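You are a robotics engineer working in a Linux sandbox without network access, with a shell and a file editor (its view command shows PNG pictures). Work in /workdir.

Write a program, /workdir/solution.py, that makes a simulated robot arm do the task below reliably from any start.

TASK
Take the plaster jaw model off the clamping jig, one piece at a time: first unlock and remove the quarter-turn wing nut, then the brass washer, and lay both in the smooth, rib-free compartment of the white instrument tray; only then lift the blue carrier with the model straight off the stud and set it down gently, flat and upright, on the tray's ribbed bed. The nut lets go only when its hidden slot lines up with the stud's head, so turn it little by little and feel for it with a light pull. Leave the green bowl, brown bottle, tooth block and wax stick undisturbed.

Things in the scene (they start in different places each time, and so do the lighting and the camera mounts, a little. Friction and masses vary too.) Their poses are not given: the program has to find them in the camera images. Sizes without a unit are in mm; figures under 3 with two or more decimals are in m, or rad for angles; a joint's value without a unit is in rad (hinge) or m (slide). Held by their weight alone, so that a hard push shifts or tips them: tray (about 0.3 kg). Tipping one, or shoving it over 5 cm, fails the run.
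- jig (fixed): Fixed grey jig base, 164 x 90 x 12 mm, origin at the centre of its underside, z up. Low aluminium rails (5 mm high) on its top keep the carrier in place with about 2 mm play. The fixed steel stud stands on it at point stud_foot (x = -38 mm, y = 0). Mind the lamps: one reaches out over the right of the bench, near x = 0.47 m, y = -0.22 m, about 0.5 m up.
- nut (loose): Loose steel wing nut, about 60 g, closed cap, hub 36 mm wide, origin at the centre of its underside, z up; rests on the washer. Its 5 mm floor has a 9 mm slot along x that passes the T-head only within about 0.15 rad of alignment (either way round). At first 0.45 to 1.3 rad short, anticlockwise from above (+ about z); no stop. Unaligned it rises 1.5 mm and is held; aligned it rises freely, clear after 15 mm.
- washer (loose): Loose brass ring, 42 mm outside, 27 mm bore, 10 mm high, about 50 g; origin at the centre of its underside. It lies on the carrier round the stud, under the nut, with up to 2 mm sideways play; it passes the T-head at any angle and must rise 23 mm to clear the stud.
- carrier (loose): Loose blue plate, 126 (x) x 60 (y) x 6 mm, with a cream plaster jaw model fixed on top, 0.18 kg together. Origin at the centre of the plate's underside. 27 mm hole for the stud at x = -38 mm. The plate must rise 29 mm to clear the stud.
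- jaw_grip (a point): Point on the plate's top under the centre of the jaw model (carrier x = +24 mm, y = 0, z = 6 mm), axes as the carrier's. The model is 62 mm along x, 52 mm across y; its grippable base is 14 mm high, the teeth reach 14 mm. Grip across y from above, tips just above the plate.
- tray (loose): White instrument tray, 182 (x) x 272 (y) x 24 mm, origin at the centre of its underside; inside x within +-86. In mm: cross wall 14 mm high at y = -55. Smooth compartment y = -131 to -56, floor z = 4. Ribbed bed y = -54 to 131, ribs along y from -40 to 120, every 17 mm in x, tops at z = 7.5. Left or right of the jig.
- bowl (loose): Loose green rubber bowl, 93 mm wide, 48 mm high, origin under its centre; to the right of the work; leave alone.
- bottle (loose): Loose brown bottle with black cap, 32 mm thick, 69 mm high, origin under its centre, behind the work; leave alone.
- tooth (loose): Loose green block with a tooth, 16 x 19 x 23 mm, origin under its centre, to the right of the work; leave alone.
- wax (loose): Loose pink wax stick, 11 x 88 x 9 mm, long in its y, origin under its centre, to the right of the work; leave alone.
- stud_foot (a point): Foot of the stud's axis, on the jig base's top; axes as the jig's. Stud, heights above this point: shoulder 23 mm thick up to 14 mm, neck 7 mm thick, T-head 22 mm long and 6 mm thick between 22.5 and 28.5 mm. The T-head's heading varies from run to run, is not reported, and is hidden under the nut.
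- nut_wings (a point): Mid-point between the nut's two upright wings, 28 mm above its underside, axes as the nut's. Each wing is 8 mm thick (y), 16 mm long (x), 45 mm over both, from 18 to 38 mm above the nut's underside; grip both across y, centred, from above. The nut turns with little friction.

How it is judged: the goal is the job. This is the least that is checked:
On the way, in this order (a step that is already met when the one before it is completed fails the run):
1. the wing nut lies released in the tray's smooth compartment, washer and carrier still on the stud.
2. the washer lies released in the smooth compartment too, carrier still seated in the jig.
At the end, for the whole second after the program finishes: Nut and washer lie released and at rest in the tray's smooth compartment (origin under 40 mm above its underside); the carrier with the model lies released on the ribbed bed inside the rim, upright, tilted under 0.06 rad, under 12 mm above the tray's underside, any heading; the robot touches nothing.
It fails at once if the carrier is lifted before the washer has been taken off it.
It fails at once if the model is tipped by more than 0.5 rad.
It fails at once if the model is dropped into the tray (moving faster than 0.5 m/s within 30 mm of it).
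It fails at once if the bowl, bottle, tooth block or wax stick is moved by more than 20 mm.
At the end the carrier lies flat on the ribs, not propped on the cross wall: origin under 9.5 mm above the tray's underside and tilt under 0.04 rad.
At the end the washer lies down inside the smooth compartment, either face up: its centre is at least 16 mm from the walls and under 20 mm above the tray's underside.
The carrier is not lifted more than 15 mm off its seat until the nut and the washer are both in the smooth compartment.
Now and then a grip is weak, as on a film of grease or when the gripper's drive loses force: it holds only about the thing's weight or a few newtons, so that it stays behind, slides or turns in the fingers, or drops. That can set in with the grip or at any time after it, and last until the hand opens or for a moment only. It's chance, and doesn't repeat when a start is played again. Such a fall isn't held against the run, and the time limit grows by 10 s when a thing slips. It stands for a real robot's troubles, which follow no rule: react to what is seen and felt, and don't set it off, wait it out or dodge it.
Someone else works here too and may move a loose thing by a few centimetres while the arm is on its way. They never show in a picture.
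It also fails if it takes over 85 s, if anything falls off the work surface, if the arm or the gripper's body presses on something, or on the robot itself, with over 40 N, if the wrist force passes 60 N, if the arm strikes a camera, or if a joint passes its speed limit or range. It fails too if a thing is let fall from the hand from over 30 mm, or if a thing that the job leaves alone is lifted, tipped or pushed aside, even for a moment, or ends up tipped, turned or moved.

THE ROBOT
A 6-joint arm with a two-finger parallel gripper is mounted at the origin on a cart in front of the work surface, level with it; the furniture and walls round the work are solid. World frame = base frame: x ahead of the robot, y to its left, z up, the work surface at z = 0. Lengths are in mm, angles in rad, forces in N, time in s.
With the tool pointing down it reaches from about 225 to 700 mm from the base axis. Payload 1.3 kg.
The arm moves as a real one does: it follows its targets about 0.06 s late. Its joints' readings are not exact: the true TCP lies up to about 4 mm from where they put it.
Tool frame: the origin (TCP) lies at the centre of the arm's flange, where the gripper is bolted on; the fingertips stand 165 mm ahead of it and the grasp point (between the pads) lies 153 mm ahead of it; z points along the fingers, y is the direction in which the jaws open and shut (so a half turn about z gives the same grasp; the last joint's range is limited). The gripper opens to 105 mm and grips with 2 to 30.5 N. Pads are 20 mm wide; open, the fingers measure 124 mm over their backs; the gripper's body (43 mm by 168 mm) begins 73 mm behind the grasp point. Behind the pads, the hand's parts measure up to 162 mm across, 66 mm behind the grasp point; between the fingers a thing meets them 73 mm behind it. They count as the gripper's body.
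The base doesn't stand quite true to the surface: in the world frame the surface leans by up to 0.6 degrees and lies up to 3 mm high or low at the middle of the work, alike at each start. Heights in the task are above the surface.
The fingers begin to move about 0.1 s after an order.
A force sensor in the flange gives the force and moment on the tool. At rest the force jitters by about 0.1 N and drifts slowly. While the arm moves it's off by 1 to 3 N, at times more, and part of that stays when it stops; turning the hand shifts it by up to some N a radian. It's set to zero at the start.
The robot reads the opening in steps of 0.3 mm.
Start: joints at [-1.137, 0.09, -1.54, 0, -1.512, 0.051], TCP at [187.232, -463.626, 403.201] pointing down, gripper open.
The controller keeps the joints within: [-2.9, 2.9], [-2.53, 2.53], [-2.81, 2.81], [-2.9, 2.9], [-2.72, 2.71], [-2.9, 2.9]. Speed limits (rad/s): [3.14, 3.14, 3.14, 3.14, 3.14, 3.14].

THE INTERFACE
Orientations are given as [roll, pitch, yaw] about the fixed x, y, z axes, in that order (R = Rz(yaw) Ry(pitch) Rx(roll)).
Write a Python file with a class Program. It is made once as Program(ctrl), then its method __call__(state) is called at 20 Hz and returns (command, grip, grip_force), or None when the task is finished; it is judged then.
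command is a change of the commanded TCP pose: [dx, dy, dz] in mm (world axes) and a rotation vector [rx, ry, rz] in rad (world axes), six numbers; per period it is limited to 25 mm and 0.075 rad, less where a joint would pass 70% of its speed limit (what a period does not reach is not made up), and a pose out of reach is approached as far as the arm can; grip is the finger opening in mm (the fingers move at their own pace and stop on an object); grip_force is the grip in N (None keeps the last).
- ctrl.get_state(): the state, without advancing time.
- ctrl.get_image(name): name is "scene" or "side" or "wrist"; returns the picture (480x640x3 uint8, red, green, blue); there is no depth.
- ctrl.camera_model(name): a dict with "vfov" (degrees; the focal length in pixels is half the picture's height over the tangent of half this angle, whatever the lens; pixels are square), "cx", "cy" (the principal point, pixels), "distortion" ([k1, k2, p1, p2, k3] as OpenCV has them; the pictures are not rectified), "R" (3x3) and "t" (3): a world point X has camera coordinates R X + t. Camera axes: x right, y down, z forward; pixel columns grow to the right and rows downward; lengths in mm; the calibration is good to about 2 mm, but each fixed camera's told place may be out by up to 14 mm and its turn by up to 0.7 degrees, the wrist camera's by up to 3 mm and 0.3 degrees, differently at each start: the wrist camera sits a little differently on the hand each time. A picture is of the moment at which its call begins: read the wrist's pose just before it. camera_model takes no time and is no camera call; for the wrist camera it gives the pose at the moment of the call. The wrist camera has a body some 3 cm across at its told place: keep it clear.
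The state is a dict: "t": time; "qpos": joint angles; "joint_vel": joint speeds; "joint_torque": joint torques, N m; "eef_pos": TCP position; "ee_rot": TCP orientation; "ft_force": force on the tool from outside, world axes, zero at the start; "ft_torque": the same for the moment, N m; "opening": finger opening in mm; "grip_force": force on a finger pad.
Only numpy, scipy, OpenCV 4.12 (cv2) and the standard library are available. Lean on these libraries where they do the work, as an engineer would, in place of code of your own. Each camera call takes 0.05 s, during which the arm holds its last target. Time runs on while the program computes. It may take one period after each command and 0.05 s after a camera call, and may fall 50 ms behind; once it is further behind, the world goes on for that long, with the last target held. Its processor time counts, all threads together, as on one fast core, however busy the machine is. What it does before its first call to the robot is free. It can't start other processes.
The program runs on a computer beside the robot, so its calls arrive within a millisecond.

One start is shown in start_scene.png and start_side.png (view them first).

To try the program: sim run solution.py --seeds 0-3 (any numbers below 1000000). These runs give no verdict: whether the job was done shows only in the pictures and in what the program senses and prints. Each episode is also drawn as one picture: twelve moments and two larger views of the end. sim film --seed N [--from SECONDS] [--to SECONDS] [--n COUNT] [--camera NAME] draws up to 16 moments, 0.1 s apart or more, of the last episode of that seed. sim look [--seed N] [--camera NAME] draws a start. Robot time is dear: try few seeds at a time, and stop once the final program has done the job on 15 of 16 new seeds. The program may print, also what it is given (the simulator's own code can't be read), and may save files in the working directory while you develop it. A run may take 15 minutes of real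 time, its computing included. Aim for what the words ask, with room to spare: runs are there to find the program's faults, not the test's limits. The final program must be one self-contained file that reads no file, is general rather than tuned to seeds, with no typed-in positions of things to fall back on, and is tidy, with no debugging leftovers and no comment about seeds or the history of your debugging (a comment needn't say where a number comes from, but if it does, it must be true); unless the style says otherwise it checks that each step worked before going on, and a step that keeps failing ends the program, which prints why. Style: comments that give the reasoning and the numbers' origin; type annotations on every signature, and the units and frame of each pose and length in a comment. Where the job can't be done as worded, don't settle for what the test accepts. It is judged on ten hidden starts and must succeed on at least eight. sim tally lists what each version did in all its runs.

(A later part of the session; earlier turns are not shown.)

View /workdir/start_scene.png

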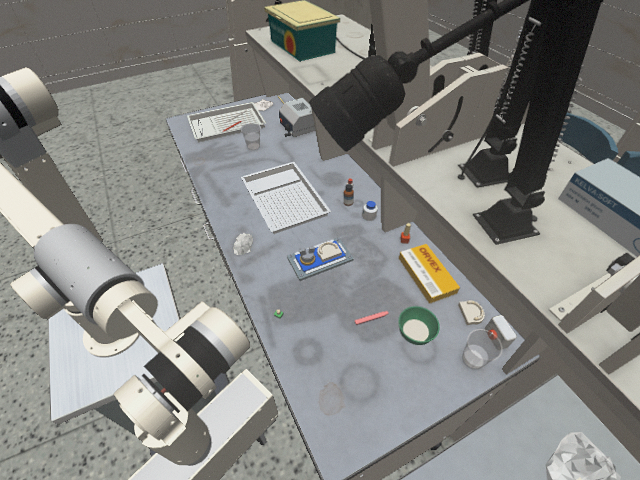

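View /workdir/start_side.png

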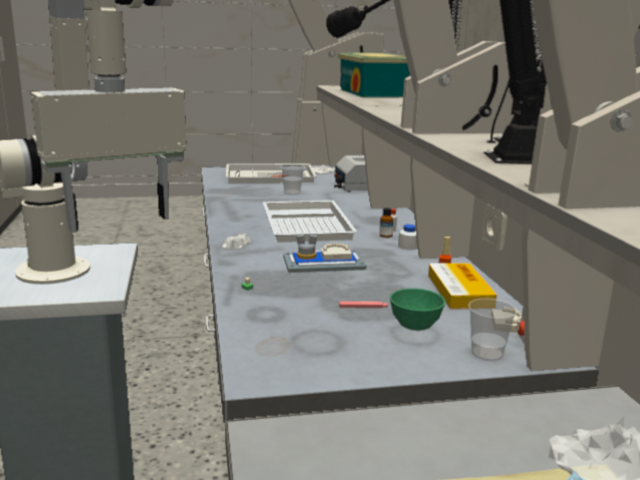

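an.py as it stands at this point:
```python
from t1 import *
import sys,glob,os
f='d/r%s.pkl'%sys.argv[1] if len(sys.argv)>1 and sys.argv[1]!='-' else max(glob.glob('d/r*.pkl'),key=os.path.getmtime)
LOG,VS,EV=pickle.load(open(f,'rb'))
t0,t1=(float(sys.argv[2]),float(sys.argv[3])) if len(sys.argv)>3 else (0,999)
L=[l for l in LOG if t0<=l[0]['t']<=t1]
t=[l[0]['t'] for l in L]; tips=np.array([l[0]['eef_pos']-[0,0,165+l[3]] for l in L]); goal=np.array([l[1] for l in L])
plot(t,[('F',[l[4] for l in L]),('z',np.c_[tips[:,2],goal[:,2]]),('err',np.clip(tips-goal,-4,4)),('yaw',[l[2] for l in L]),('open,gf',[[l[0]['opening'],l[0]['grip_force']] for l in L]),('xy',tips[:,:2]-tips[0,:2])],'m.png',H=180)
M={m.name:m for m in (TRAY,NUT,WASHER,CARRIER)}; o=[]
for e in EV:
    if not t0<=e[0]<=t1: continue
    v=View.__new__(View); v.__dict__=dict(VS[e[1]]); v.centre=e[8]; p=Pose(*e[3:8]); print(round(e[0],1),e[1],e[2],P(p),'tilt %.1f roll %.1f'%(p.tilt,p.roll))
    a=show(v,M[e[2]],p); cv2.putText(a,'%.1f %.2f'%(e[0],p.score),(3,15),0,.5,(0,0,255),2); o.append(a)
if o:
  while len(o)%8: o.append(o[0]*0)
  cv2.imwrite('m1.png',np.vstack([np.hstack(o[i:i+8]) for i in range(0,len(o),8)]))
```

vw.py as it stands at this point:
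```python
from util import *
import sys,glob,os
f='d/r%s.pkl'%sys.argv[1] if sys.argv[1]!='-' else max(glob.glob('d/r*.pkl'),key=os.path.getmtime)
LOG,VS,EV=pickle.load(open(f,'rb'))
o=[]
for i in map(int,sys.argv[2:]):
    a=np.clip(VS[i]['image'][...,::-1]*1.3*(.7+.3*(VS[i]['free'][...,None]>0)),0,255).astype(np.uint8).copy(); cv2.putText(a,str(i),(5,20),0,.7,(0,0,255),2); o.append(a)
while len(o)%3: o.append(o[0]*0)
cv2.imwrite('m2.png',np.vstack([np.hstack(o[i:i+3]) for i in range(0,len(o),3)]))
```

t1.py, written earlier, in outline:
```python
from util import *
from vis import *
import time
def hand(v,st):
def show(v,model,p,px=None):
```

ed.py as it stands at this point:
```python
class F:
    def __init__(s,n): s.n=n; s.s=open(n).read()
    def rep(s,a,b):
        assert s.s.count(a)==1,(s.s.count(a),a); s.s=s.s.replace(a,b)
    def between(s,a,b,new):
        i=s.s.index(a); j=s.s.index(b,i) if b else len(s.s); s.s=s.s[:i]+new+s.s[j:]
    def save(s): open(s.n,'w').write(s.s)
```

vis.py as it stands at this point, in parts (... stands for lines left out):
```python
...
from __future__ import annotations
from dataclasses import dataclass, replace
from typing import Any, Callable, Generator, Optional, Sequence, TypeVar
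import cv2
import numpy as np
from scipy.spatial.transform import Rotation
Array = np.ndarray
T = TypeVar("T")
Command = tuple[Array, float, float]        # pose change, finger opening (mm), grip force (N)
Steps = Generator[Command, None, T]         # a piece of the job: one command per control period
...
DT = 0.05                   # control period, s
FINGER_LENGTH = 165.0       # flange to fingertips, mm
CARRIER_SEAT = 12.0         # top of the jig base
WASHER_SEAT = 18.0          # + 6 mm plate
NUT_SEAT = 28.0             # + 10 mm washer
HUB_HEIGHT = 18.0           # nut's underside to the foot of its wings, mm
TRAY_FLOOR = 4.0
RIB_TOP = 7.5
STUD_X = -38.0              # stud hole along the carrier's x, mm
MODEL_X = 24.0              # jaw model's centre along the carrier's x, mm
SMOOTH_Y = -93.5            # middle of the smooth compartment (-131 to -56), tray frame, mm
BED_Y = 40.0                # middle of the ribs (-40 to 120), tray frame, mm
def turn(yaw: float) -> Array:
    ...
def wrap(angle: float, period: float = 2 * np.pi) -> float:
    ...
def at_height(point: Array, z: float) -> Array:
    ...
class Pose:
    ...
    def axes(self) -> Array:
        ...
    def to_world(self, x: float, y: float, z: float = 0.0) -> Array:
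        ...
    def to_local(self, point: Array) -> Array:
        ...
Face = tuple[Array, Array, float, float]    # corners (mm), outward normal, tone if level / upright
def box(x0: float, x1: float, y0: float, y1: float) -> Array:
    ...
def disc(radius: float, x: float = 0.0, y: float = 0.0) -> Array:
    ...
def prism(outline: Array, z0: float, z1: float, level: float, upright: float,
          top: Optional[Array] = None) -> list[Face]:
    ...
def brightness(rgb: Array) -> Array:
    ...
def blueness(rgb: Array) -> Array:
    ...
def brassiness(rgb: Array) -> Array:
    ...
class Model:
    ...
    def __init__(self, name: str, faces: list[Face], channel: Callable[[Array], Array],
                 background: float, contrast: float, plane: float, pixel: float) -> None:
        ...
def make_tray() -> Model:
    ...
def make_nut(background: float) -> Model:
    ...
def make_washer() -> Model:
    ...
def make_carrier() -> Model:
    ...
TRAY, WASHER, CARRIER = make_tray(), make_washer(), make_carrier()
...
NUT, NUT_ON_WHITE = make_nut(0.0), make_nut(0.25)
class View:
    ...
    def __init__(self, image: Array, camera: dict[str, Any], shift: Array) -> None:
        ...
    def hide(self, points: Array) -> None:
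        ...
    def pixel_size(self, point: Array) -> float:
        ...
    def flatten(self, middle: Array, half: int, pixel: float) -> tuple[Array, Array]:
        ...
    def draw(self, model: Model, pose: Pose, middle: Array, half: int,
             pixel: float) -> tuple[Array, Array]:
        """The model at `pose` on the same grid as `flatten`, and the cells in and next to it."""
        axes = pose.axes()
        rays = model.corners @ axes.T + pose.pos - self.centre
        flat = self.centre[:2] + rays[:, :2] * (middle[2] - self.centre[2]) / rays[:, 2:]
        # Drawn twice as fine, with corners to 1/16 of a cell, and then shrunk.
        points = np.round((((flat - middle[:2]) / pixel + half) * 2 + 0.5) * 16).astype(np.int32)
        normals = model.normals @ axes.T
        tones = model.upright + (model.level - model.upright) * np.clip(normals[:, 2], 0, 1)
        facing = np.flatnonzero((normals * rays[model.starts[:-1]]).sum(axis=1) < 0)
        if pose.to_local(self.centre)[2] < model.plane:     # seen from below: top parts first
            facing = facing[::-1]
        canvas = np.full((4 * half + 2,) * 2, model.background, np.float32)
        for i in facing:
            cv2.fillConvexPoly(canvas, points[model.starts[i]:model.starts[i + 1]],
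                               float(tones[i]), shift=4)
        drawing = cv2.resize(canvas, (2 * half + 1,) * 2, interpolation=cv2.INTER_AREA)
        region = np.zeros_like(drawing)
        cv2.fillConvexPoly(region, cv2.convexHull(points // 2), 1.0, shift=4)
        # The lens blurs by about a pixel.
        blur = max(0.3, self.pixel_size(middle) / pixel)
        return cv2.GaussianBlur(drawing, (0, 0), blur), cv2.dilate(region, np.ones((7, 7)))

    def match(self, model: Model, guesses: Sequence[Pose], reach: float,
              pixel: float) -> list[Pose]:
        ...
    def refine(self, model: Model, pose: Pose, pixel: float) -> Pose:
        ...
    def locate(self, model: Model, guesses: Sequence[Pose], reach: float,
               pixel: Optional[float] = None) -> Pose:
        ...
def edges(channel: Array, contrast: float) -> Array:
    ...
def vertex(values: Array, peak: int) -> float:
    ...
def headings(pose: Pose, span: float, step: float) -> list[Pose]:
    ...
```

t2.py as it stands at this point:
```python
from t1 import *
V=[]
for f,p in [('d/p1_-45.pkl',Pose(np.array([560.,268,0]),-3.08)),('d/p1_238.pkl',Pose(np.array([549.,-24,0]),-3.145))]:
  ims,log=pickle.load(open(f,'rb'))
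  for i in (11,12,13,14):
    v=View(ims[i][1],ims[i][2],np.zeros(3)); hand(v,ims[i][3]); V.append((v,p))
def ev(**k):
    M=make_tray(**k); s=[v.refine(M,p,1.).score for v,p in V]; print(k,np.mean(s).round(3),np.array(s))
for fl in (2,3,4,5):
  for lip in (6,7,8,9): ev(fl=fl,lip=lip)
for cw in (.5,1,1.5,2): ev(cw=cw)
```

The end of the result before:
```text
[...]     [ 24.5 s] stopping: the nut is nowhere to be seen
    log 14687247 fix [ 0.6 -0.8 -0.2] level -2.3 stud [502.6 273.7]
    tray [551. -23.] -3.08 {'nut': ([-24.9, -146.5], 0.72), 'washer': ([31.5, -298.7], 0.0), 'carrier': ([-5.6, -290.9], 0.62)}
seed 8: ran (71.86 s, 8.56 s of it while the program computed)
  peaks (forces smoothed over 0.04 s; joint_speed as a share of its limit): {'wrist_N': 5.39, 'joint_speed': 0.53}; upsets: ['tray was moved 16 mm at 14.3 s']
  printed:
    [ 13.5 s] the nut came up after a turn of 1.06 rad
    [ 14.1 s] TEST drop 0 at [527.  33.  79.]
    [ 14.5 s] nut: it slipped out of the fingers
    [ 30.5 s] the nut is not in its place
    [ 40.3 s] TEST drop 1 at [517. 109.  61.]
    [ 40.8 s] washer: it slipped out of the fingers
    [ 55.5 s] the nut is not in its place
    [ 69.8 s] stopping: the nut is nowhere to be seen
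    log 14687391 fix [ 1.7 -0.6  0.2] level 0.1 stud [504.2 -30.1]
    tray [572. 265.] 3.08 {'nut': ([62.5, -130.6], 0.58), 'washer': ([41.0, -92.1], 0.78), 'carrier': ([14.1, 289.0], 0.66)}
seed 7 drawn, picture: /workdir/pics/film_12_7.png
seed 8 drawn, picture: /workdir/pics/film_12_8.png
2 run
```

```bash
cd /workdir; cp d/r14687247.pkl d/keep7.pkl; cp d/r14687391.pkl d/keep8.pkl; python3 an.py 14687247 15 30; python3 vw.py 14687247 6 7 8 9 10 11; cp m2.png m3.png; python3 an.py 14687391 14 60;  python3 vw.py 14687391 6 7 8 9 10 11 12 13 14 15 16 17 
```

View /workdir/m3.png

View /workdir/m2.png

```text
16.8 6 nut [632.907  90.654  12.   ] yaw -1.501 s 0.35 tilt 0.0 roll 0.0
16.8 6 nut [622.002  21.336  12.   ] yaw -0.812 s 0.24 tilt 0.0 roll 0.0
16.8 6 nut [621.212  97.351  30.   ] yaw -3.009 s 0.23 tilt 1.6 roll 0.9
16.8 6 nut [623.633  59.449  30.   ] yaw -2.901 s 0.25 tilt 1.6 roll 0.9
16.8 6 nut [521.436 245.823  37.   ] yaw 2.544 s 0.16 tilt 2.2 roll 1.6
16.8 6 nut [481.812  94.452  37.   ] yaw -1.607 s 0.25 tilt 2.2 roll 1.6
17.8 7 nut [586.556 153.091  12.   ] yaw 1.391 s 0.26 tilt 0.0 roll 0.0
17.8 7 nut [556.578 133.65   12.   ] yaw 0.770 s 0.27 tilt 0.0 roll 0.0
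17.8 7 nut [568.908 135.463  30.   ] yaw 3.187 s 0.30 tilt 1.6 roll 0.9
17.8 7 nut [570.961 135.096  30.   ] yaw 3.142 s 0.34 tilt 1.6 roll -0.9
17.8 7 nut [586.874 127.178  37.   ] yaw 0.191 s 0.23 tilt 2.2 roll 1.6
17.8 7 nut [587.884 132.01   37.   ] yaw 0.052 s 0.24 tilt 2.2 roll 1.6
19.2 8 nut [551.218  97.797  12.   ] yaw 0.076 s 0.24 tilt 0.0 roll 0.0
19.2 8 nut [436.384 -68.234  12.   ] yaw -0.968 s 0.20 tilt 0.0 roll 0.0
19.2 8 nut [495.39   19.634  30.   ] yaw 1.657 s 0.38 tilt 1.6 roll -0.9
19.2 8 nut [ 480.496 -143.902   30.   ] yaw 0.116 s 0.23 tilt 1.6 roll -0.9
19.2 8 nut [ 495.51  -140.613   37.   ] yaw 1.653 s 0.25 tilt 2.2 roll 1.6
19.2 8 nut [ 495.36  -140.637   37.   ] yaw 1.653 s 0.27 tilt 2.2 roll 1.6
21.0 9 nut [467.905  67.66   12.   ] yaw -1.501 s 0.24 tilt 0.0 roll 0.0
21.0 9 nut [469.89   39.172  12.   ] yaw -1.496 s 0.20 tilt 0.0 roll 0.0
21.0 9 nut [467.632  44.299  30.   ] yaw -3.018 s 0.22 tilt 1.6 roll 0.9
21.0 9 nut [464.415  79.709  30.   ] yaw -3.028 s 0.21 tilt 1.6 roll 0.9
21.0 9 nut [490.307  10.166  37.   ] yaw 0.405 s 0.21 tilt 2.2 roll 1.6
21.0 9 nut [466.919  67.203  37.   ] yaw 0.082 s 0.24 tilt 2.2 roll 1.6
21.0 10 nut [466.556  79.78   37.   ] yaw 0.065 s 0.24 tilt 2.2 roll 1.6
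21.0 9 nut [466.187  79.242  37.   ] yaw 0.080 s 0.24 tilt 2.2 roll 1.6
21.0 10 nut [466.933  79.349  38.473] yaw 0.066 s 0.24 tilt 2.2 roll 1.6
21.0 9 nut [466.984  79.091  38.473] yaw 0.077 s 0.24 tilt 2.2 roll 1.6
21.0 10 nut [466.946  79.822  38.491] yaw 0.046 s 0.24 tilt 2.2 roll 1.6
21.0 9 nut [466.98   79.09   38.491] yaw 0.084 s 0.24 tilt 2.2 roll 1.6
22.8 11 nut [584.739 163.662  12.   ] yaw 1.600 s 0.23 tilt 0.0 roll 0.0
22.8 11 nut [555.697 265.416  12.   ] yaw 0.782 s 0.31 tilt 0.0 roll 0.0
22.8 11 nut [561.475 225.041  30.   ] yaw -1.708 s 0.58 tilt 1.6 roll -0.9
22.8 11 nut [526.135 230.459  30.   ] yaw -1.713 s 0.49 tilt 1.6 roll -0.9
22.8 11 nut [543.062 271.953  37.   ] yaw -0.484 s 0.25 tilt 2.2 roll 1.6
22.8 11 nut [555.511 270.277  37.   ] yaw -1.694 s 0.27 tilt 2.2 roll 1.6
24.5 12 nut [583.792 235.538  12.   ] yaw 1.129 s 0.26 tilt 0.0 roll 0.0
24.5 12 nut [577.334 202.481  12.   ] yaw -1.100 s 0.23 tilt 0.0 roll 0.0
24.5 12 nut [576.03  219.487  30.   ] yaw -1.780 s 0.46 tilt 1.6 roll 0.9
24.5 12 nut [544.522 224.536  30.   ] yaw -1.772 s 0.40 tilt 1.6 roll -0.9
24.5 12 nut [575.97  237.501  37.   ] yaw 1.751 s 0.34 tilt 2.2 roll 1.6
24.5 12 nut [576.072 237.719  37.   ] yaw 1.751 s 0.35 tilt 2.2 roll 1.6
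24.5 13 nut [569.584 221.003  30.   ] yaw -1.700 s 0.11 tilt 1.6 roll 0.9
24.5 12 nut [577.718 219.178  30.   ] yaw -1.830 s 0.35 tilt 1.6 roll 0.9
24.5 13 nut [572.357 220.063   4.813] yaw -1.882 s 0.09 tilt 1.6 roll 0.9
24.5 12 nut [575.047 217.799   4.813] yaw -1.873 s 0.30 tilt 1.6 roll 0.9
24.5 13 nut [574.975 220.096  -2.043] yaw -1.886 s 0.09 tilt 1.6 roll 0.9
24.5 12 nut [573.378 217.613  -2.043] yaw -1.883 s 0.29 tilt 1.6 roll 0.9
15.8 6 nut [613.323  74.031  12.   ] yaw 0.965 s 0.29 tilt 0.0 roll 0.0
15.8 6 nut [614.181  74.415  12.   ] yaw -0.450 s 0.41 tilt 0.0 roll 0.0
15.8 6 nut [643.11 147.73  30.  ] yaw 3.068 s 0.26 tilt 1.6 roll -0.9
15.8 6 nut [637.255 131.803  30.   ] yaw 1.550 s 0.34 tilt 1.6 roll -0.9
15.8 6 nut [604.05   73.887  37.   ] yaw 0.401 s 0.40 tilt 2.2 roll 1.6
15.8 6 nut [635.606 139.138  37.   ] yaw 1.562 s 0.28 tilt 2.2 roll 1.6
17.5 7 nut [610.39  72.72  12.  ] yaw 0.175 s 0.38 tilt 0.0 roll 0.0
17.5 7 nut [610.695  72.876  12.   ] yaw 0.182 s 0.37 tilt 0.0 roll 0.0
17.5 7 nut [612.217  72.79   30.   ] yaw 0.378 s 0.34 tilt 1.6 roll -0.9
17.5 7 nut [624.106  78.06   30.   ] yaw -2.716 s 0.38 tilt 1.6 roll -0.9
17.5 7 nut [609.372  71.437  37.   ] yaw 0.364 s 0.44 tilt 2.2 roll 1.6
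17.5 7 nut [619.733  74.555  37.   ] yaw -2.881 s 0.40 tilt 2.2 roll 1.6
17.5 8 nut [605.759  70.695  37.   ] yaw 0.386 s 0.29 tilt 2.2 roll 1.6
17.5 7 nut [609.402  71.217  37.   ] yaw 0.374 s 0.39 tilt 2.2 roll 1.6
17.5 8 nut [606.326  71.465  25.22 ] yaw 0.408 s 0.44 tilt 2.2 roll 1.6
17.5 7 nut [606.297  71.273  25.22 ] yaw 0.390 s 0.49 tilt 2.2 roll 1.6
17.5 8 nut [606.307  71.671  25.328] yaw 0.397 s 0.44 tilt 2.2 roll 1.6
17.5 7 nut [606.418  71.128  25.328] yaw 0.400 s 0.49 tilt 2.2 roll 1.6
24.7 9 tray [573.142 265.122   0.   ] yaw 3.125 s 0.85 tilt 0.0 roll 0.0
25.3 10 tray [573.403 265.222   0.   ] yaw 3.129 s 0.85 tilt 0.0 roll 0.0
30.5 11 tray [572.779 265.557   0.   ] yaw 3.127 s 0.88 tilt 0.0 roll 0.0
30.5 11 nut [615.52  362.654   4.   ] yaw -1.190 s 0.34 tilt 0.0 roll 0.0
30.5 11 nut [508.592 414.784   4.   ] yaw -0.082 s 0.25 tilt 0.0 roll 0.0
30.5 11 nut [615.52  362.654   4.   ] yaw -1.190 s 0.34 tilt 0.0 roll 0.0
30.5 11 nut [516.842 396.94   22.   ] yaw 1.586 s 0.62 tilt 1.6 roll 0.9
30.5 11 nut [614.526 370.553  22.   ] yaw -1.567 s 0.52 tilt 1.6 roll -0.9
30.5 11 nut [614.118 365.937  29.   ] yaw -1.463 s 0.53 tilt 2.2 roll 1.6
30.5 11 nut [614.482 365.561  29.   ] yaw -1.490 s 0.56 tilt 2.2 roll 1.6
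31.9 12 nut [612.494 343.632  12.   ] yaw -1.128 s 0.26 tilt 0.0 roll 0.0
31.9 12 nut [616.379 359.916  12.   ] yaw 0.965 s 0.50 tilt 0.0 roll 0.0
31.9 12 nut [505.991 400.629  30.   ] yaw -1.601 s 0.43 tilt 1.6 roll -0.9
31.9 12 nut [615.969 372.514  30.   ] yaw -1.887 s 0.47 tilt 1.6 roll 0.9
31.9 12 nut [612.04  369.428  37.   ] yaw -1.394 s 0.63 tilt 2.2 roll 1.6
31.9 12 nut [611.446 368.932  37.   ] yaw -1.408 s 0.57 tilt 2.2 roll 1.6
33.8 13 nut [614.282 361.378  12.   ] yaw -0.210 s 0.36 tilt 0.0 roll 0.0
33.8 13 nut [614.613 359.37   12.   ] yaw 0.644 s 0.40 tilt 0.0 roll 0.0
33.8 13 nut [641.753 324.274  30.   ] yaw -1.591 s 0.28 tilt 1.6 roll 1.6
33.8 13 nut [614.792 369.918  30.   ] yaw -1.163 s 0.35 tilt 1.6 roll -0.9
33.8 13 nut [617.899 366.072  37.   ] yaw -1.544 s 0.45 tilt 2.2 roll 1.6
33.8 13 nut [618.351 365.793  37.   ] yaw -1.536 s 0.47 tilt 2.2 roll 1.6
33.8 14 nut [615.576 365.189  37.   ] yaw -1.506 s 0.39 tilt 2.2 roll 1.6
33.8 13 nut [618.294 365.801  37.   ] yaw -1.535 s 0.37 tilt 2.2 roll 1.6
33.8 14 nut [615.309 365.788  28.156] yaw -1.532 s 0.51 tilt 2.2 roll 1.6
33.8 13 nut [616.251 365.906  28.156] yaw -1.580 s 0.47 tilt 2.2 roll 1.6
33.8 14 nut [615.155 366.14   25.146] yaw -1.546 s 0.50 tilt 2.2 roll 1.6
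33.8 13 nut [615.475 366.045  25.146] yaw -1.582 s 0.50 tilt 2.2 roll 1.6
36.2 15 washer [504.154 -30.629  18.   ] yaw 0.000 s 0.76 tilt 0.0 roll 0.0
42.4 16 washer [526.166 175.934  12.   ] yaw 0.000 s 0.80 tilt 0.0 roll 0.0
43.7 17 washer [526.571 174.341  12.   ] yaw 0.000 s 0.71 tilt 0.0 roll 0.0
43.7 18 washer [525.806 175.174  12.   ] yaw 0.000 s 0.83 tilt 0.0 roll 0.0
43.7 17 washer [526.581 174.347  12.   ] yaw 0.000 s 0.71 tilt 0.0 roll 0.0
43.7 18 washer [525.601 175.314   7.977] yaw 0.000 s 0.90 tilt 0.0 roll 0.0
43.7 17 washer [525.419 174.928   7.977] yaw 0.000 s 0.78 tilt 0.0 roll 0.0
43.7 18 washer [525.598 175.316   7.907] yaw 0.000 s 0.90 tilt 0.0 roll 0.0
43.7 17 washer [525.399 174.936   7.907] yaw 0.000 s 0.78 tilt 0.0 roll 0.0
50.4 19 tray [572.15  264.805   0.   ] yaw 3.123 s 0.80 tilt 0.0 roll 0.0
55.5 20 tray [572.387 264.57    0.   ] yaw 3.085 s 0.87 tilt 0.0 roll 0.0
55.5 20 nut [619.25 359.88   4.  ] yaw 0.635 s 0.30 tilt 0.0 roll 0.0
55.5 20 nut [528.754 296.596   4.   ] yaw 1.538 s 0.25 tilt 0.0 roll 0.0
55.5 20 nut [619.25 359.88   4.  ] yaw 0.635 s 0.30 tilt 0.0 roll 0.0
55.5 20 nut [517.424 398.57   22.   ] yaw 1.544 s 0.58 tilt 1.6 roll 1.6
55.5 20 nut [618.831 361.036  22.   ] yaw -1.632 s 0.50 tilt 1.6 roll -0.9
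55.5 20 nut [618.376 363.461  29.   ] yaw -1.575 s 0.53 tilt 2.2 roll 1.6
55.5 20 nut [618.037 362.992  29.   ] yaw -1.536 s 0.56 tilt 2.2 roll 1.6
55.5 20 washer [536.735 358.89    4.   ] yaw 0.000 s 0.78 tilt 0.0 roll 0.0
56.9 21 nut [491.541 366.433  12.   ] yaw 1.518 s 0.34 tilt 0.0 roll 0.0
56.9 21 nut [532.97  361.091  12.   ] yaw 1.227 s 0.26 tilt 0.0 roll 0.0
56.9 21 nut [494.735 386.919  30.   ] yaw 3.097 s 0.66 tilt 1.6 roll 0.9
56.9 21 nut [511.057 402.95   30.   ] yaw -1.661 s 0.45 tilt 1.6 roll -0.9
56.9 21 nut [543.238 367.932  37.   ] yaw -2.582 s 0.34 tilt 2.2 roll 1.6
56.9 21 nut [537.418 371.525  37.   ] yaw -1.684 s 0.31 tilt 2.2 roll 1.6
58.5 22 nut [478.62  392.639  12.   ] yaw 1.273 s 0.31 tilt 0.0 roll 0.0
58.5 22 nut [478.79  392.105  12.   ] yaw -1.416 s 0.28 tilt 0.0 roll 0.0
58.5 22 nut [496.692 387.159  30.   ] yaw 3.100 s 0.58 tilt 1.6 roll 0.9
58.5 22 nut [496.645 387.293  30.   ] yaw 3.098 s 0.49 tilt 1.6 roll 0.9
58.5 22 nut [469.482 375.762  37.   ] yaw 1.938 s 0.35 tilt 2.2 roll 1.6
58.5 22 nut [467.559 359.56   37.   ] yaw -2.029 s 0.35 tilt 2.2 roll 1.6
58.5 23 nut [508.703 384.791  30.   ] yaw 3.073 s 0.45 tilt 1.6 roll 0.9
58.5 22 nut [496.72  386.986  30.   ] yaw 3.095 s 0.52 tilt 1.6 roll 0.9
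58.5 23 nut [508.618 382.965  60.704] yaw 3.064 s 0.44 tilt 1.6 roll 0.9
58.5 22 nut [504.102 387.602  60.704] yaw 3.086 s 0.40 tilt 1.6 roll 0.9
58.5 23 nut [508.653 382.365  69.454] yaw 3.063 s 0.42 tilt 1.6 roll 0.9
58.5 22 nut [506.094 387.615  69.454] yaw 3.084 s 0.37 tilt 1.6 roll 0.9
```

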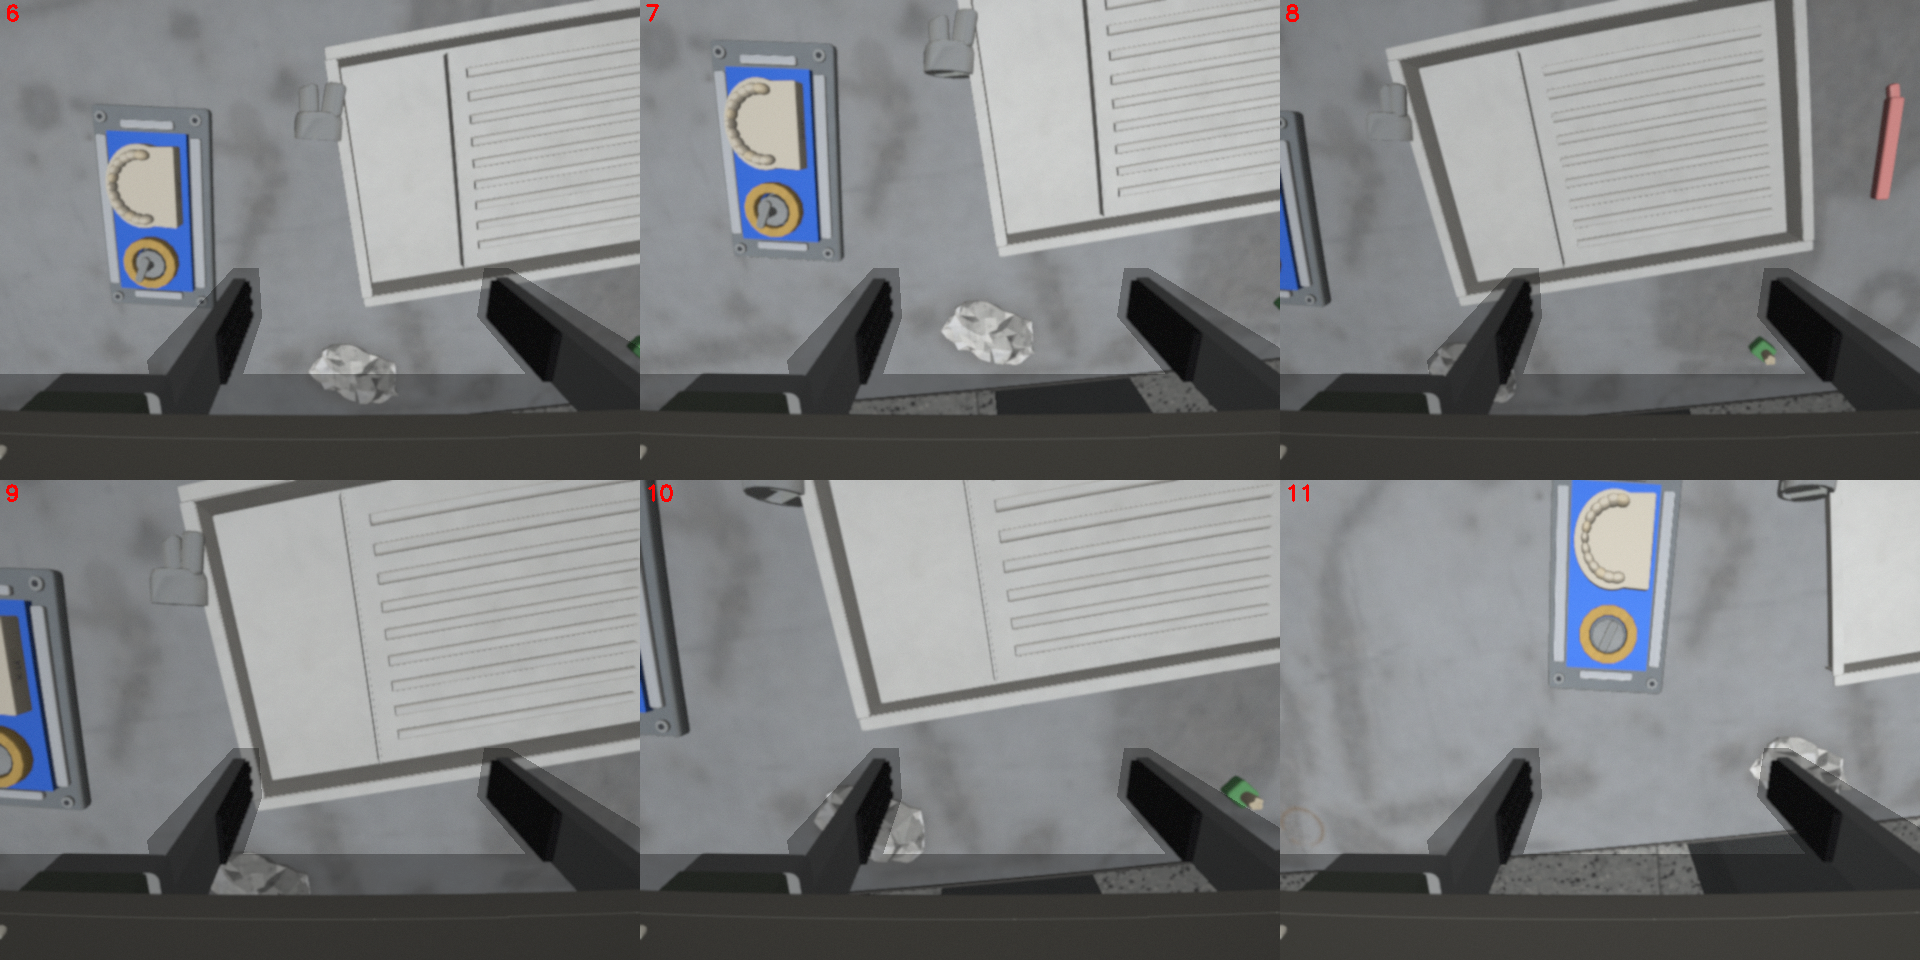

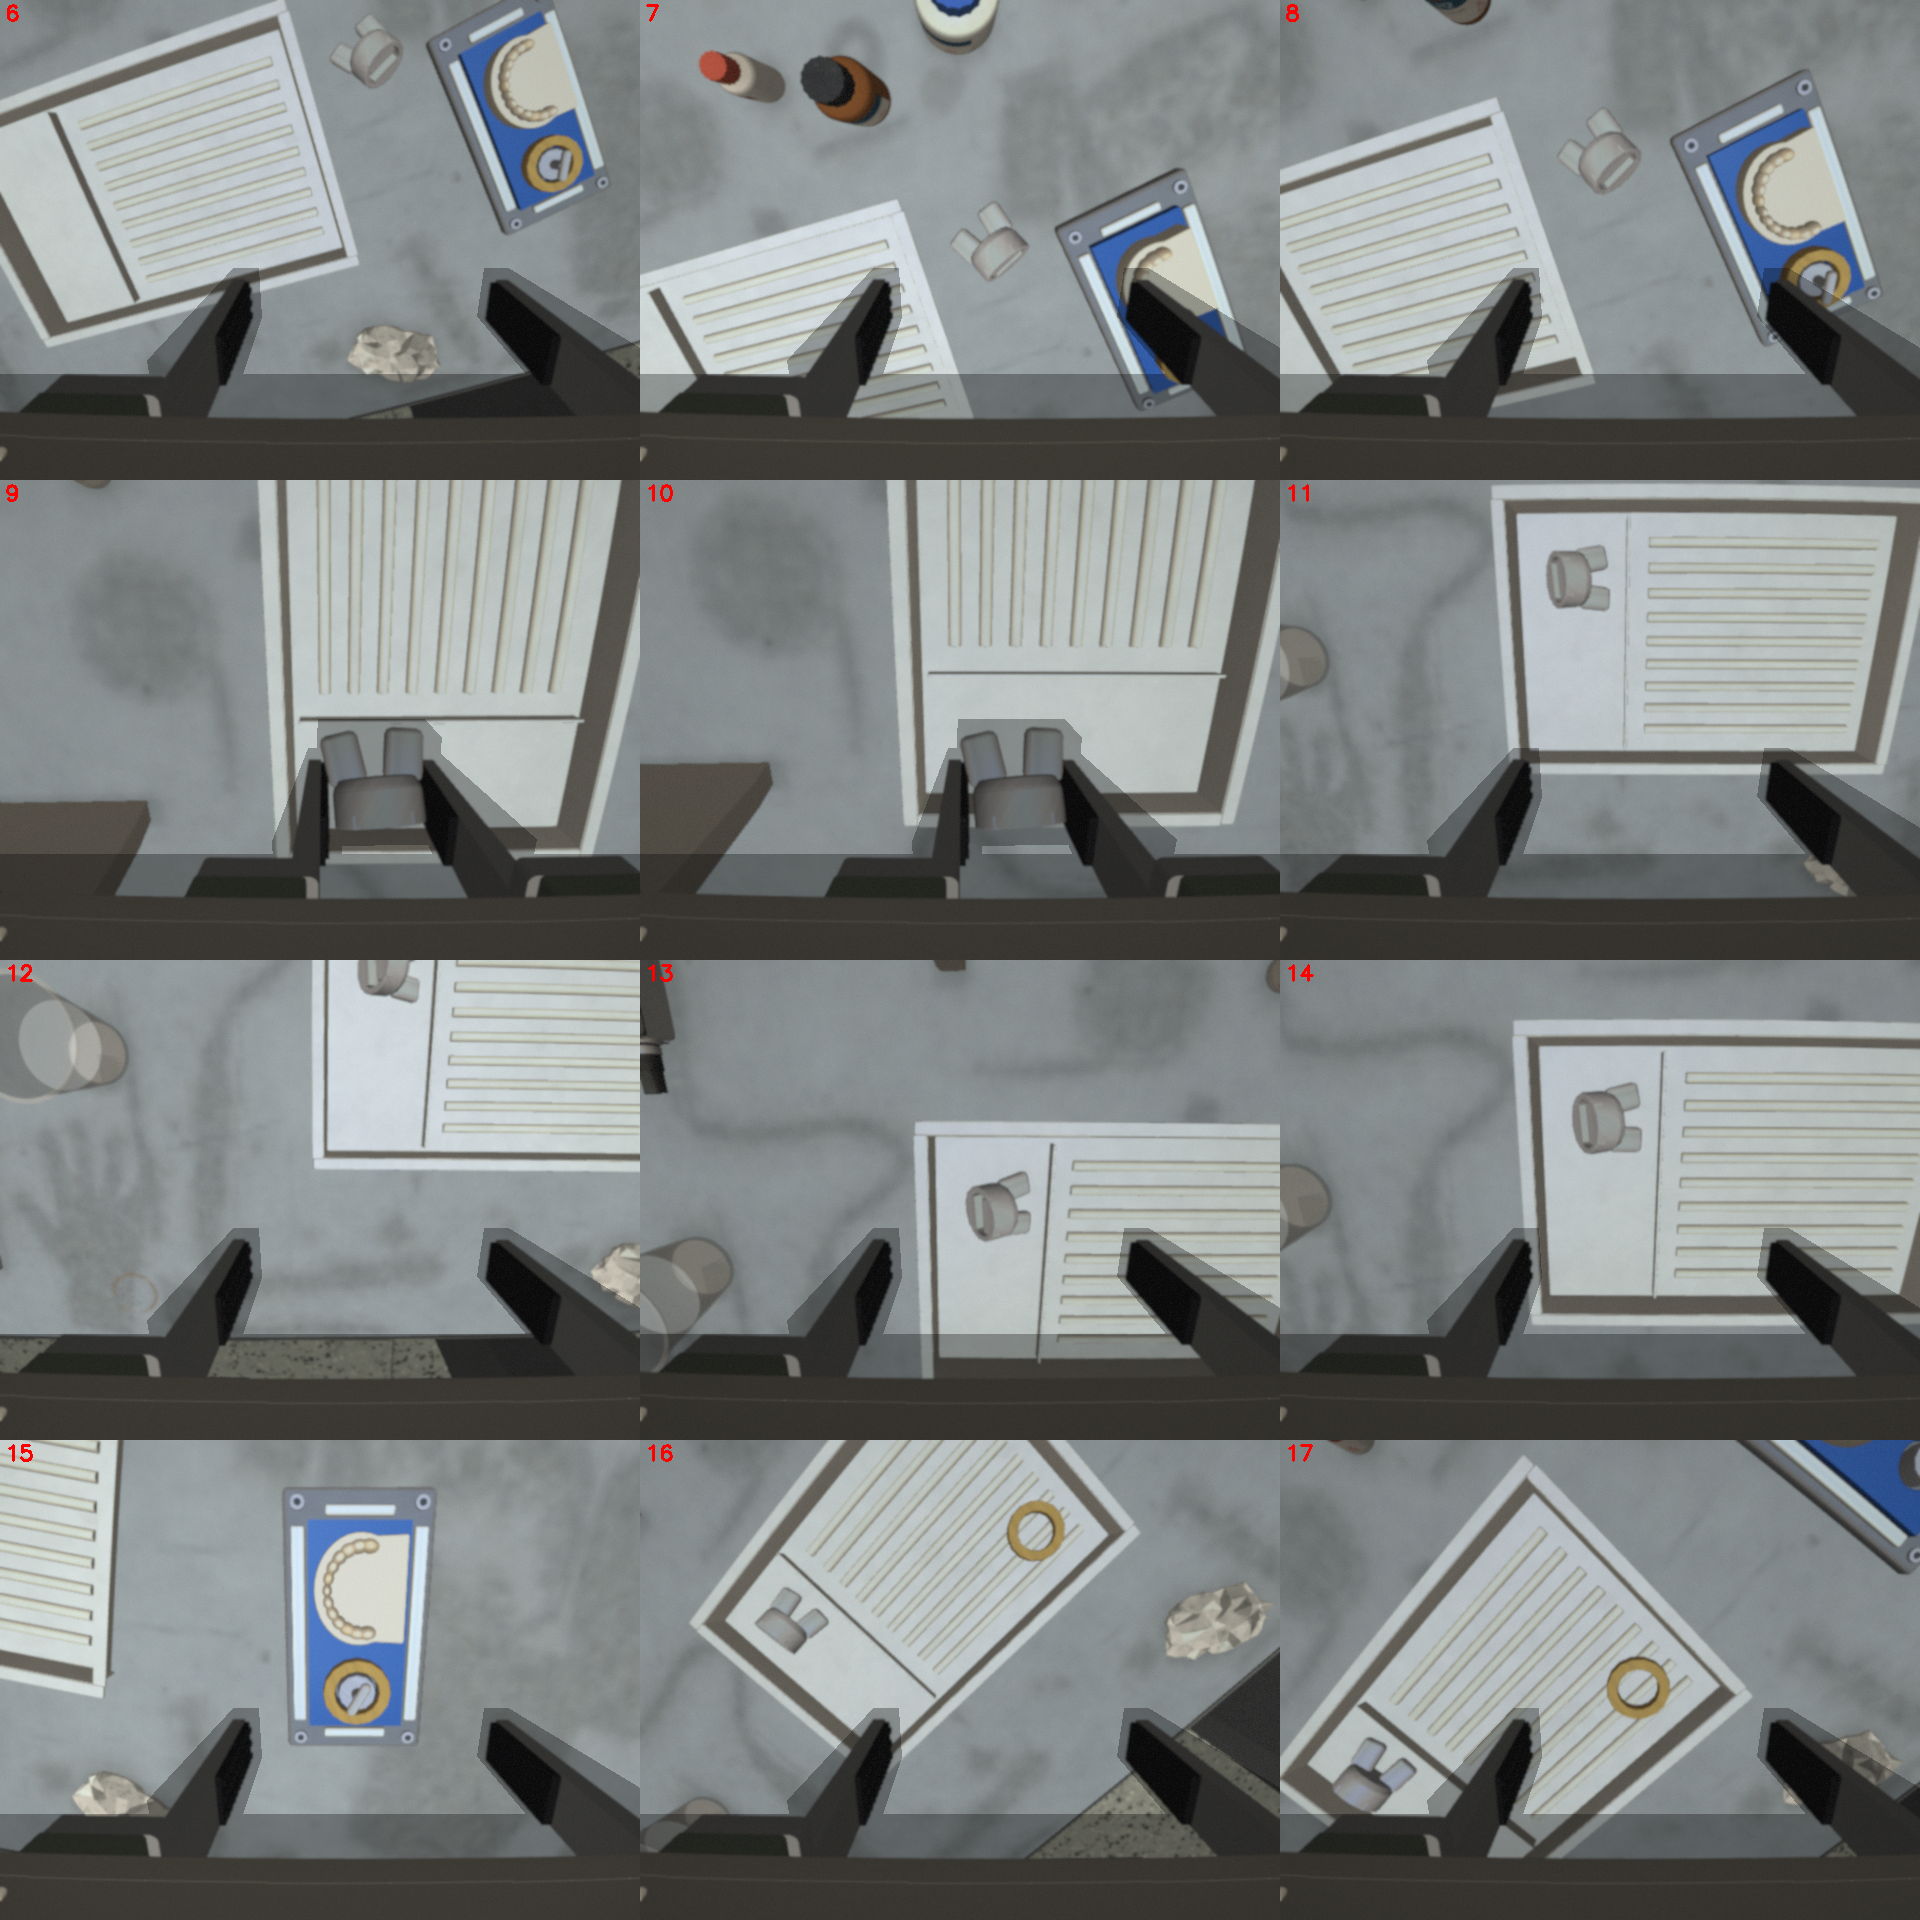

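```bash
cd /workdir; cat > t5.py <<'E'
from t1 import *
def VV(k):
    LOG,VS,EV=pickle.load(open(f'd/keep{k}.pkl','rb')); o=[]
    for d in VS: v=View.__new__(View); v.__dict__=dict(d); o.append(v)
    return o
K={k:VV(k) for k in (0,7,8)}
if __name__=='__main__':
  o=[]
  for k,i,p in [(7,6,(585,140)),(7,7,(585,140)),(7,8,(585,140)),(7,9,(585,140)),(8,6,(612,73)),(8,7,(612,73)),(8,8,(612,73)),(8,11,(615,360)),(8,13,(615,360)),(8,14,(615,360)),(8,16,(615,360)),(8,17,(615,360))]:
    rgb,u=K[k][i].flatten(np.r_[p,18.],160,.25); o.append(np.clip((rgb[...,::-1]-30)*1.6,0,255))
  cv2.imwrite('m.png',np.vstack([np.hstack(o[i:i+4]) for i in (0,4,8)]))
E
python3 t5.py
```

View /workdir/m.png

```text
[ WARN:0@0.337] global loadsave.cpp:1063 imwrite_ Unsupported depth image for selected encoder is fallbacked to CV_8U.
```

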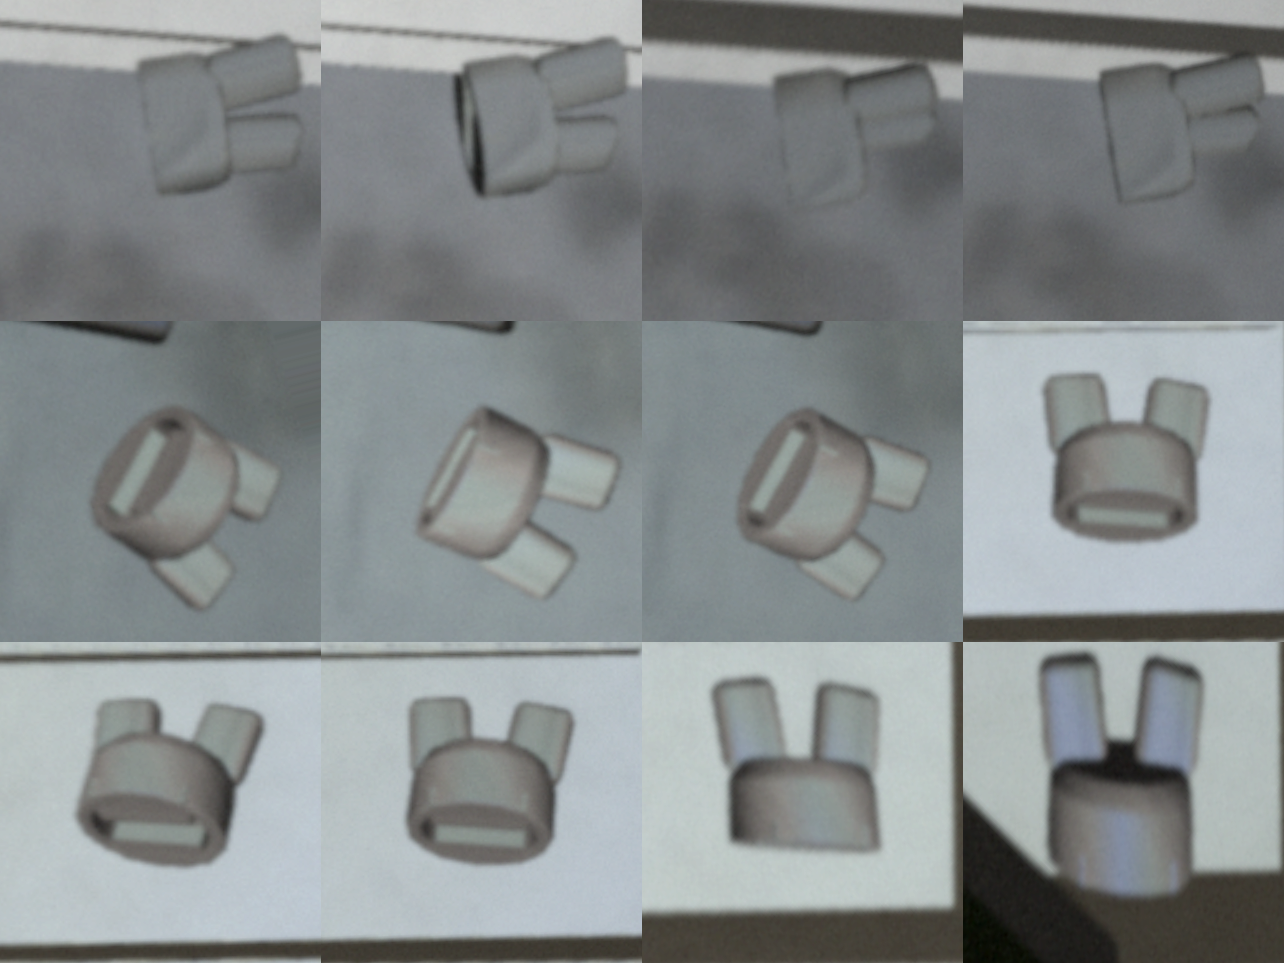

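```bash
cd /workdir; python3 - <<'E'
from ed import F
f=F('vis.py')
f.rep("tones = model.upright + (model.level - model.upright) * np.clip(normals[:, 2], 0, 1)","tones = model.level + (model.upright - model.level) * np.minimum(1 - normals[:, 2], 1.3) ** PW[0]")
f.rep("DT = 0.05 ","PW=[1.]\nDT = 0.05 ")
f.save()
E
cat > t6.py <<'E'
from t5 import *
import vis
H=np.pi/2
D=[(K[0][i],w,Pose(np.array(p,float),y)) for i,w,p,y in [(3,0,(517.5,-35,28),-.47),(4,0,(517.5,-35,28),-.47),(6,0,(517.5,-34,28),-.46),(9,1,(602,369,4),.05),(17,1,(595,371,4),.15),(18,1,(596,372,4),.13),(25,1,(602,382,4),1.56)]]
ims,log=pickle.load(open('d/p1_238.pkl','rb'))
for i,p in ((5,(501.4,245.5,28)),(8,(502,241,28))):
    v=View(ims[i][1],ims[i][2],np.zeros(3)); hand(v,ims[i][3]); D.append((v,0,Pose(np.array(p,float),-.46)))
def mk(w,side,wt,ws,ch,R,rz,kx,ky,cc,bg0,bg1,bg2,con,hw,H,top,x0,x1,pw,slot,L):
    vis.PW[0]=pw
    hub=prism(disc(R), 0, H-ch, 0, side)
    faces = hub[:1]+prism(box(-13,13,-4.5,4.5),0,1,slot,slot)[:1]+hub[1:-1]+prism(disc(R), H-ch,H, 0, side,top=disc(R-ch))[1:]
    for s in (-1,1):
        wing = np.array([[-L+cc, -hw], [L-cc, -hw], [L, -hw+cc], [L, hw-cc],[L-cc, hw], [-L+cc, hw], [-L, hw-cc], [-L, -hw+cc]])
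        faces += prism(wing+[s*x0,0], H, top-rz, wt, ws,top=wing+[s*x1,0])[:-1]
        faces += prism(wing+[s*x1,0], top-rz, top, wt, ws, top=wing * [kx,ky] + [s*x1, 0])[1:]
    return Model("nut", faces, brightness, (bg0,bg1,bg2)[w], con, plane=HUB_HEIGHT, pixel=0.5)
k=dict(side=-.7,wt=0,ws=-.6,ch=1.2,R=17.6,rz=2,kx=.9,ky=.65,cc=2,bg0=0,bg1=.25,bg2=-.1,con=.14,hw=3.7,H=17.5,top=37,x0=12.5,x1=15,pw=1.7,slot=0,L=7.5)
M=[mk(w,**k) for w in range(3)]
for kk,i,w,p,tl,rl in [(7,6,0,(585,137,18),H,(.9,-.9,H)),(7,7,0,(585,137,18),H,(.9,-.9,H)),(7,9,0,(585,137,18),H,(.9,-.9,H)),(8,6,2,(606,71,25),2.18,(H,)),(8,7,2,(606,71,25),2.18,(H,)),(8,8,2,(606,71,25),2.18,(H,)),(8,11,1,(615,366,27),2.18,(H,)),(8,13,1,(615,366,27),2.18,(H,)),(8,16,1,(615,366,27),2.18,(H,))]:
    v=K[kk][i]; G=[g for r in rl for t in (tl-.2,tl-.1,tl,tl+.1) for g in headings(Pose(np.array(p,float),0,t,r),np.pi,.2)]
    q=v.locate(M[w],G,12,.7); print(kk,i,P(q),q.tilt,q.roll); D.append((v,w,q))
def ev(k):
    M=[mk(w,**k) for w in range(3)]; return np.array([v.refine(M[w],p,.8).score for v,w,p in D])
st=dict(side=.1,wt=.05,ws=.1,ch=.5,R=.3,rz=1,kx=.1,ky=.1,cc=.5,bg0=.05,bg1=.05,bg2=.05,hw=.3,H=.5,top=1,x0=.7,x1=.5,pw=.4,slot=.1,L=.5)
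b=ev(k);print(b,b.mean())
for it in range(4):
  for n in st:
    for sg in (1,-1):
      k2=dict(k);k2[n]+=sg*st[n]
      if k2['ch']<=0 or k2['rz']<=0 or k2['cc']>=k2['hw']: continue
      s=ev(k2)
      if s.mean()>b.mean()+.001: k,b=k2,s;break
  print({a:round(c,2) for a,c in k.items()},b,b.mean())
E
python3 t6.py
```

```text
7 6 [601.096 143.667  18.   ] yaw 1.337 s 0.41 1.6707963267948966 -0.9
7 7 [582.058 133.671  18.   ] yaw -0.162 s 0.57 1.5707963267948966 0.9
7 9 [573.521 122.568  18.   ] yaw -2.986 s 0.33 1.6707963267948966 -0.9
8 6 [605.64   70.903  25.   ] yaw 0.463 s 0.58 2.08 1.5707963267948966
8 7 [606.416  70.562  25.   ] yaw 0.461 s 0.66 2.08 1.5707963267948966
8 8 [605.927  70.623  25.   ] yaw 0.504 s 0.63 2.08 1.5707963267948966
8 11 [614.701 367.573  27.   ] yaw -1.511 s 0.65 2.08 1.5707963267948966
8 13 [615.623 367.412  27.   ] yaw -1.514 s 0.65 2.08 1.5707963267948966
8 16 [613.436 366.379  27.   ] yaw -1.518 s 0.63 2.08 1.5707963267948966
[0.715 0.78  0.556 0.759 0.817 0.81  0.792 0.726 0.728 0.443 0.585 0.362 0.593 0.688 0.659 0.7   0.688 0.672] 0.6707256899939643
{'side': -0.7, 'wt': 0, 'ws': -0.5, 'ch': 1.7, 'R': 17.3, 'rz': 2, 'kx': 0.8, 'ky': 0.65, 'cc': 2, 'bg0': 0, 'bg1': 0.25, 'bg2': -0.1, 'con': 0.14, 'hw': 3.7, 'H': 17.5, 'top': 37, 'x0': 11.8, 'x1': 14.5, 'pw': 1.3, 'slot': 0, 'L': 7.5} [0.799 0.833 0.765 0.881 0.881 0.861 0.831 0.802 0.786 0.424 0.618 0.364 0.708 0.745 0.73  0.814 0.785 0.8  ] 0.7458874616358016
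{'side': -0.7, 'wt': 0, 'ws': -0.5, 'ch': 1.7, 'R': 17.3, 'rz': 2, 'kx': 0.8, 'ky': 0.65, 'cc': 2, 'bg0': 0, 'bg1': 0.2, 'bg2': -0.15, 'con': 0.14, 'hw': 3.7, 'H': 17.5, 'top': 37, 'x0': 11.1, 'x1': 14.0, 'pw': 1.3, 'slot': 0, 'L': 7.5} [0.821 0.825 0.786 0.916 0.906 0.883 0.832 0.807 0.769 0.427 0.618 0.37  0.749 0.779 0.767 0.859 0.809 0.87 ] 0.7662376032935249
{'side': -0.6, 'wt': 0, 'ws': -0.5, 'ch': 2.2, 'R': 17.3, 'rz': 2, 'kx': 0.8, 'ky': 0.55, 'cc': 2, 'bg0': 0, 'bg1': 0.2, 'bg2': -0.15, 'con': 0.14, 'hw': 3.7, 'H': 17.5, 'top': 37, 'x0': 11.1, 'x1': 13.5, 'pw': 1.3, 'slot': 0, 'L': 7.5} [0.828 0.827 0.758 0.92  0.911 0.9   0.846 0.818 0.779 0.432 0.641 0.371 0.757 0.818 0.754 0.882 0.824 0.908] 0.7762795570823882
{'side': -0.6, 'wt': 0, 'ws': -0.5, 'ch': 2.2, 'R': 17.3, 'rz': 2, 'kx': 0.8, 'ky': 0.55, 'cc': 2, 'bg0': 0, 'bg1': 0.2, 'bg2': -0.15, 'con': 0.14, 'hw': 3.7, 'H': 17.5, 'top': 37, 'x0': 11.1, 'x1': 13.5, 'pw': 1.3, 'slot': 0, 'L': 7.5} [0.828 0.827 0.758 0.92  0.911 0.9   0.846 0.818 0.779 0.432 0.641 0.371 0.757 0.818 0.754 0.882 0.824 0.908] 0.7762795570823882
```

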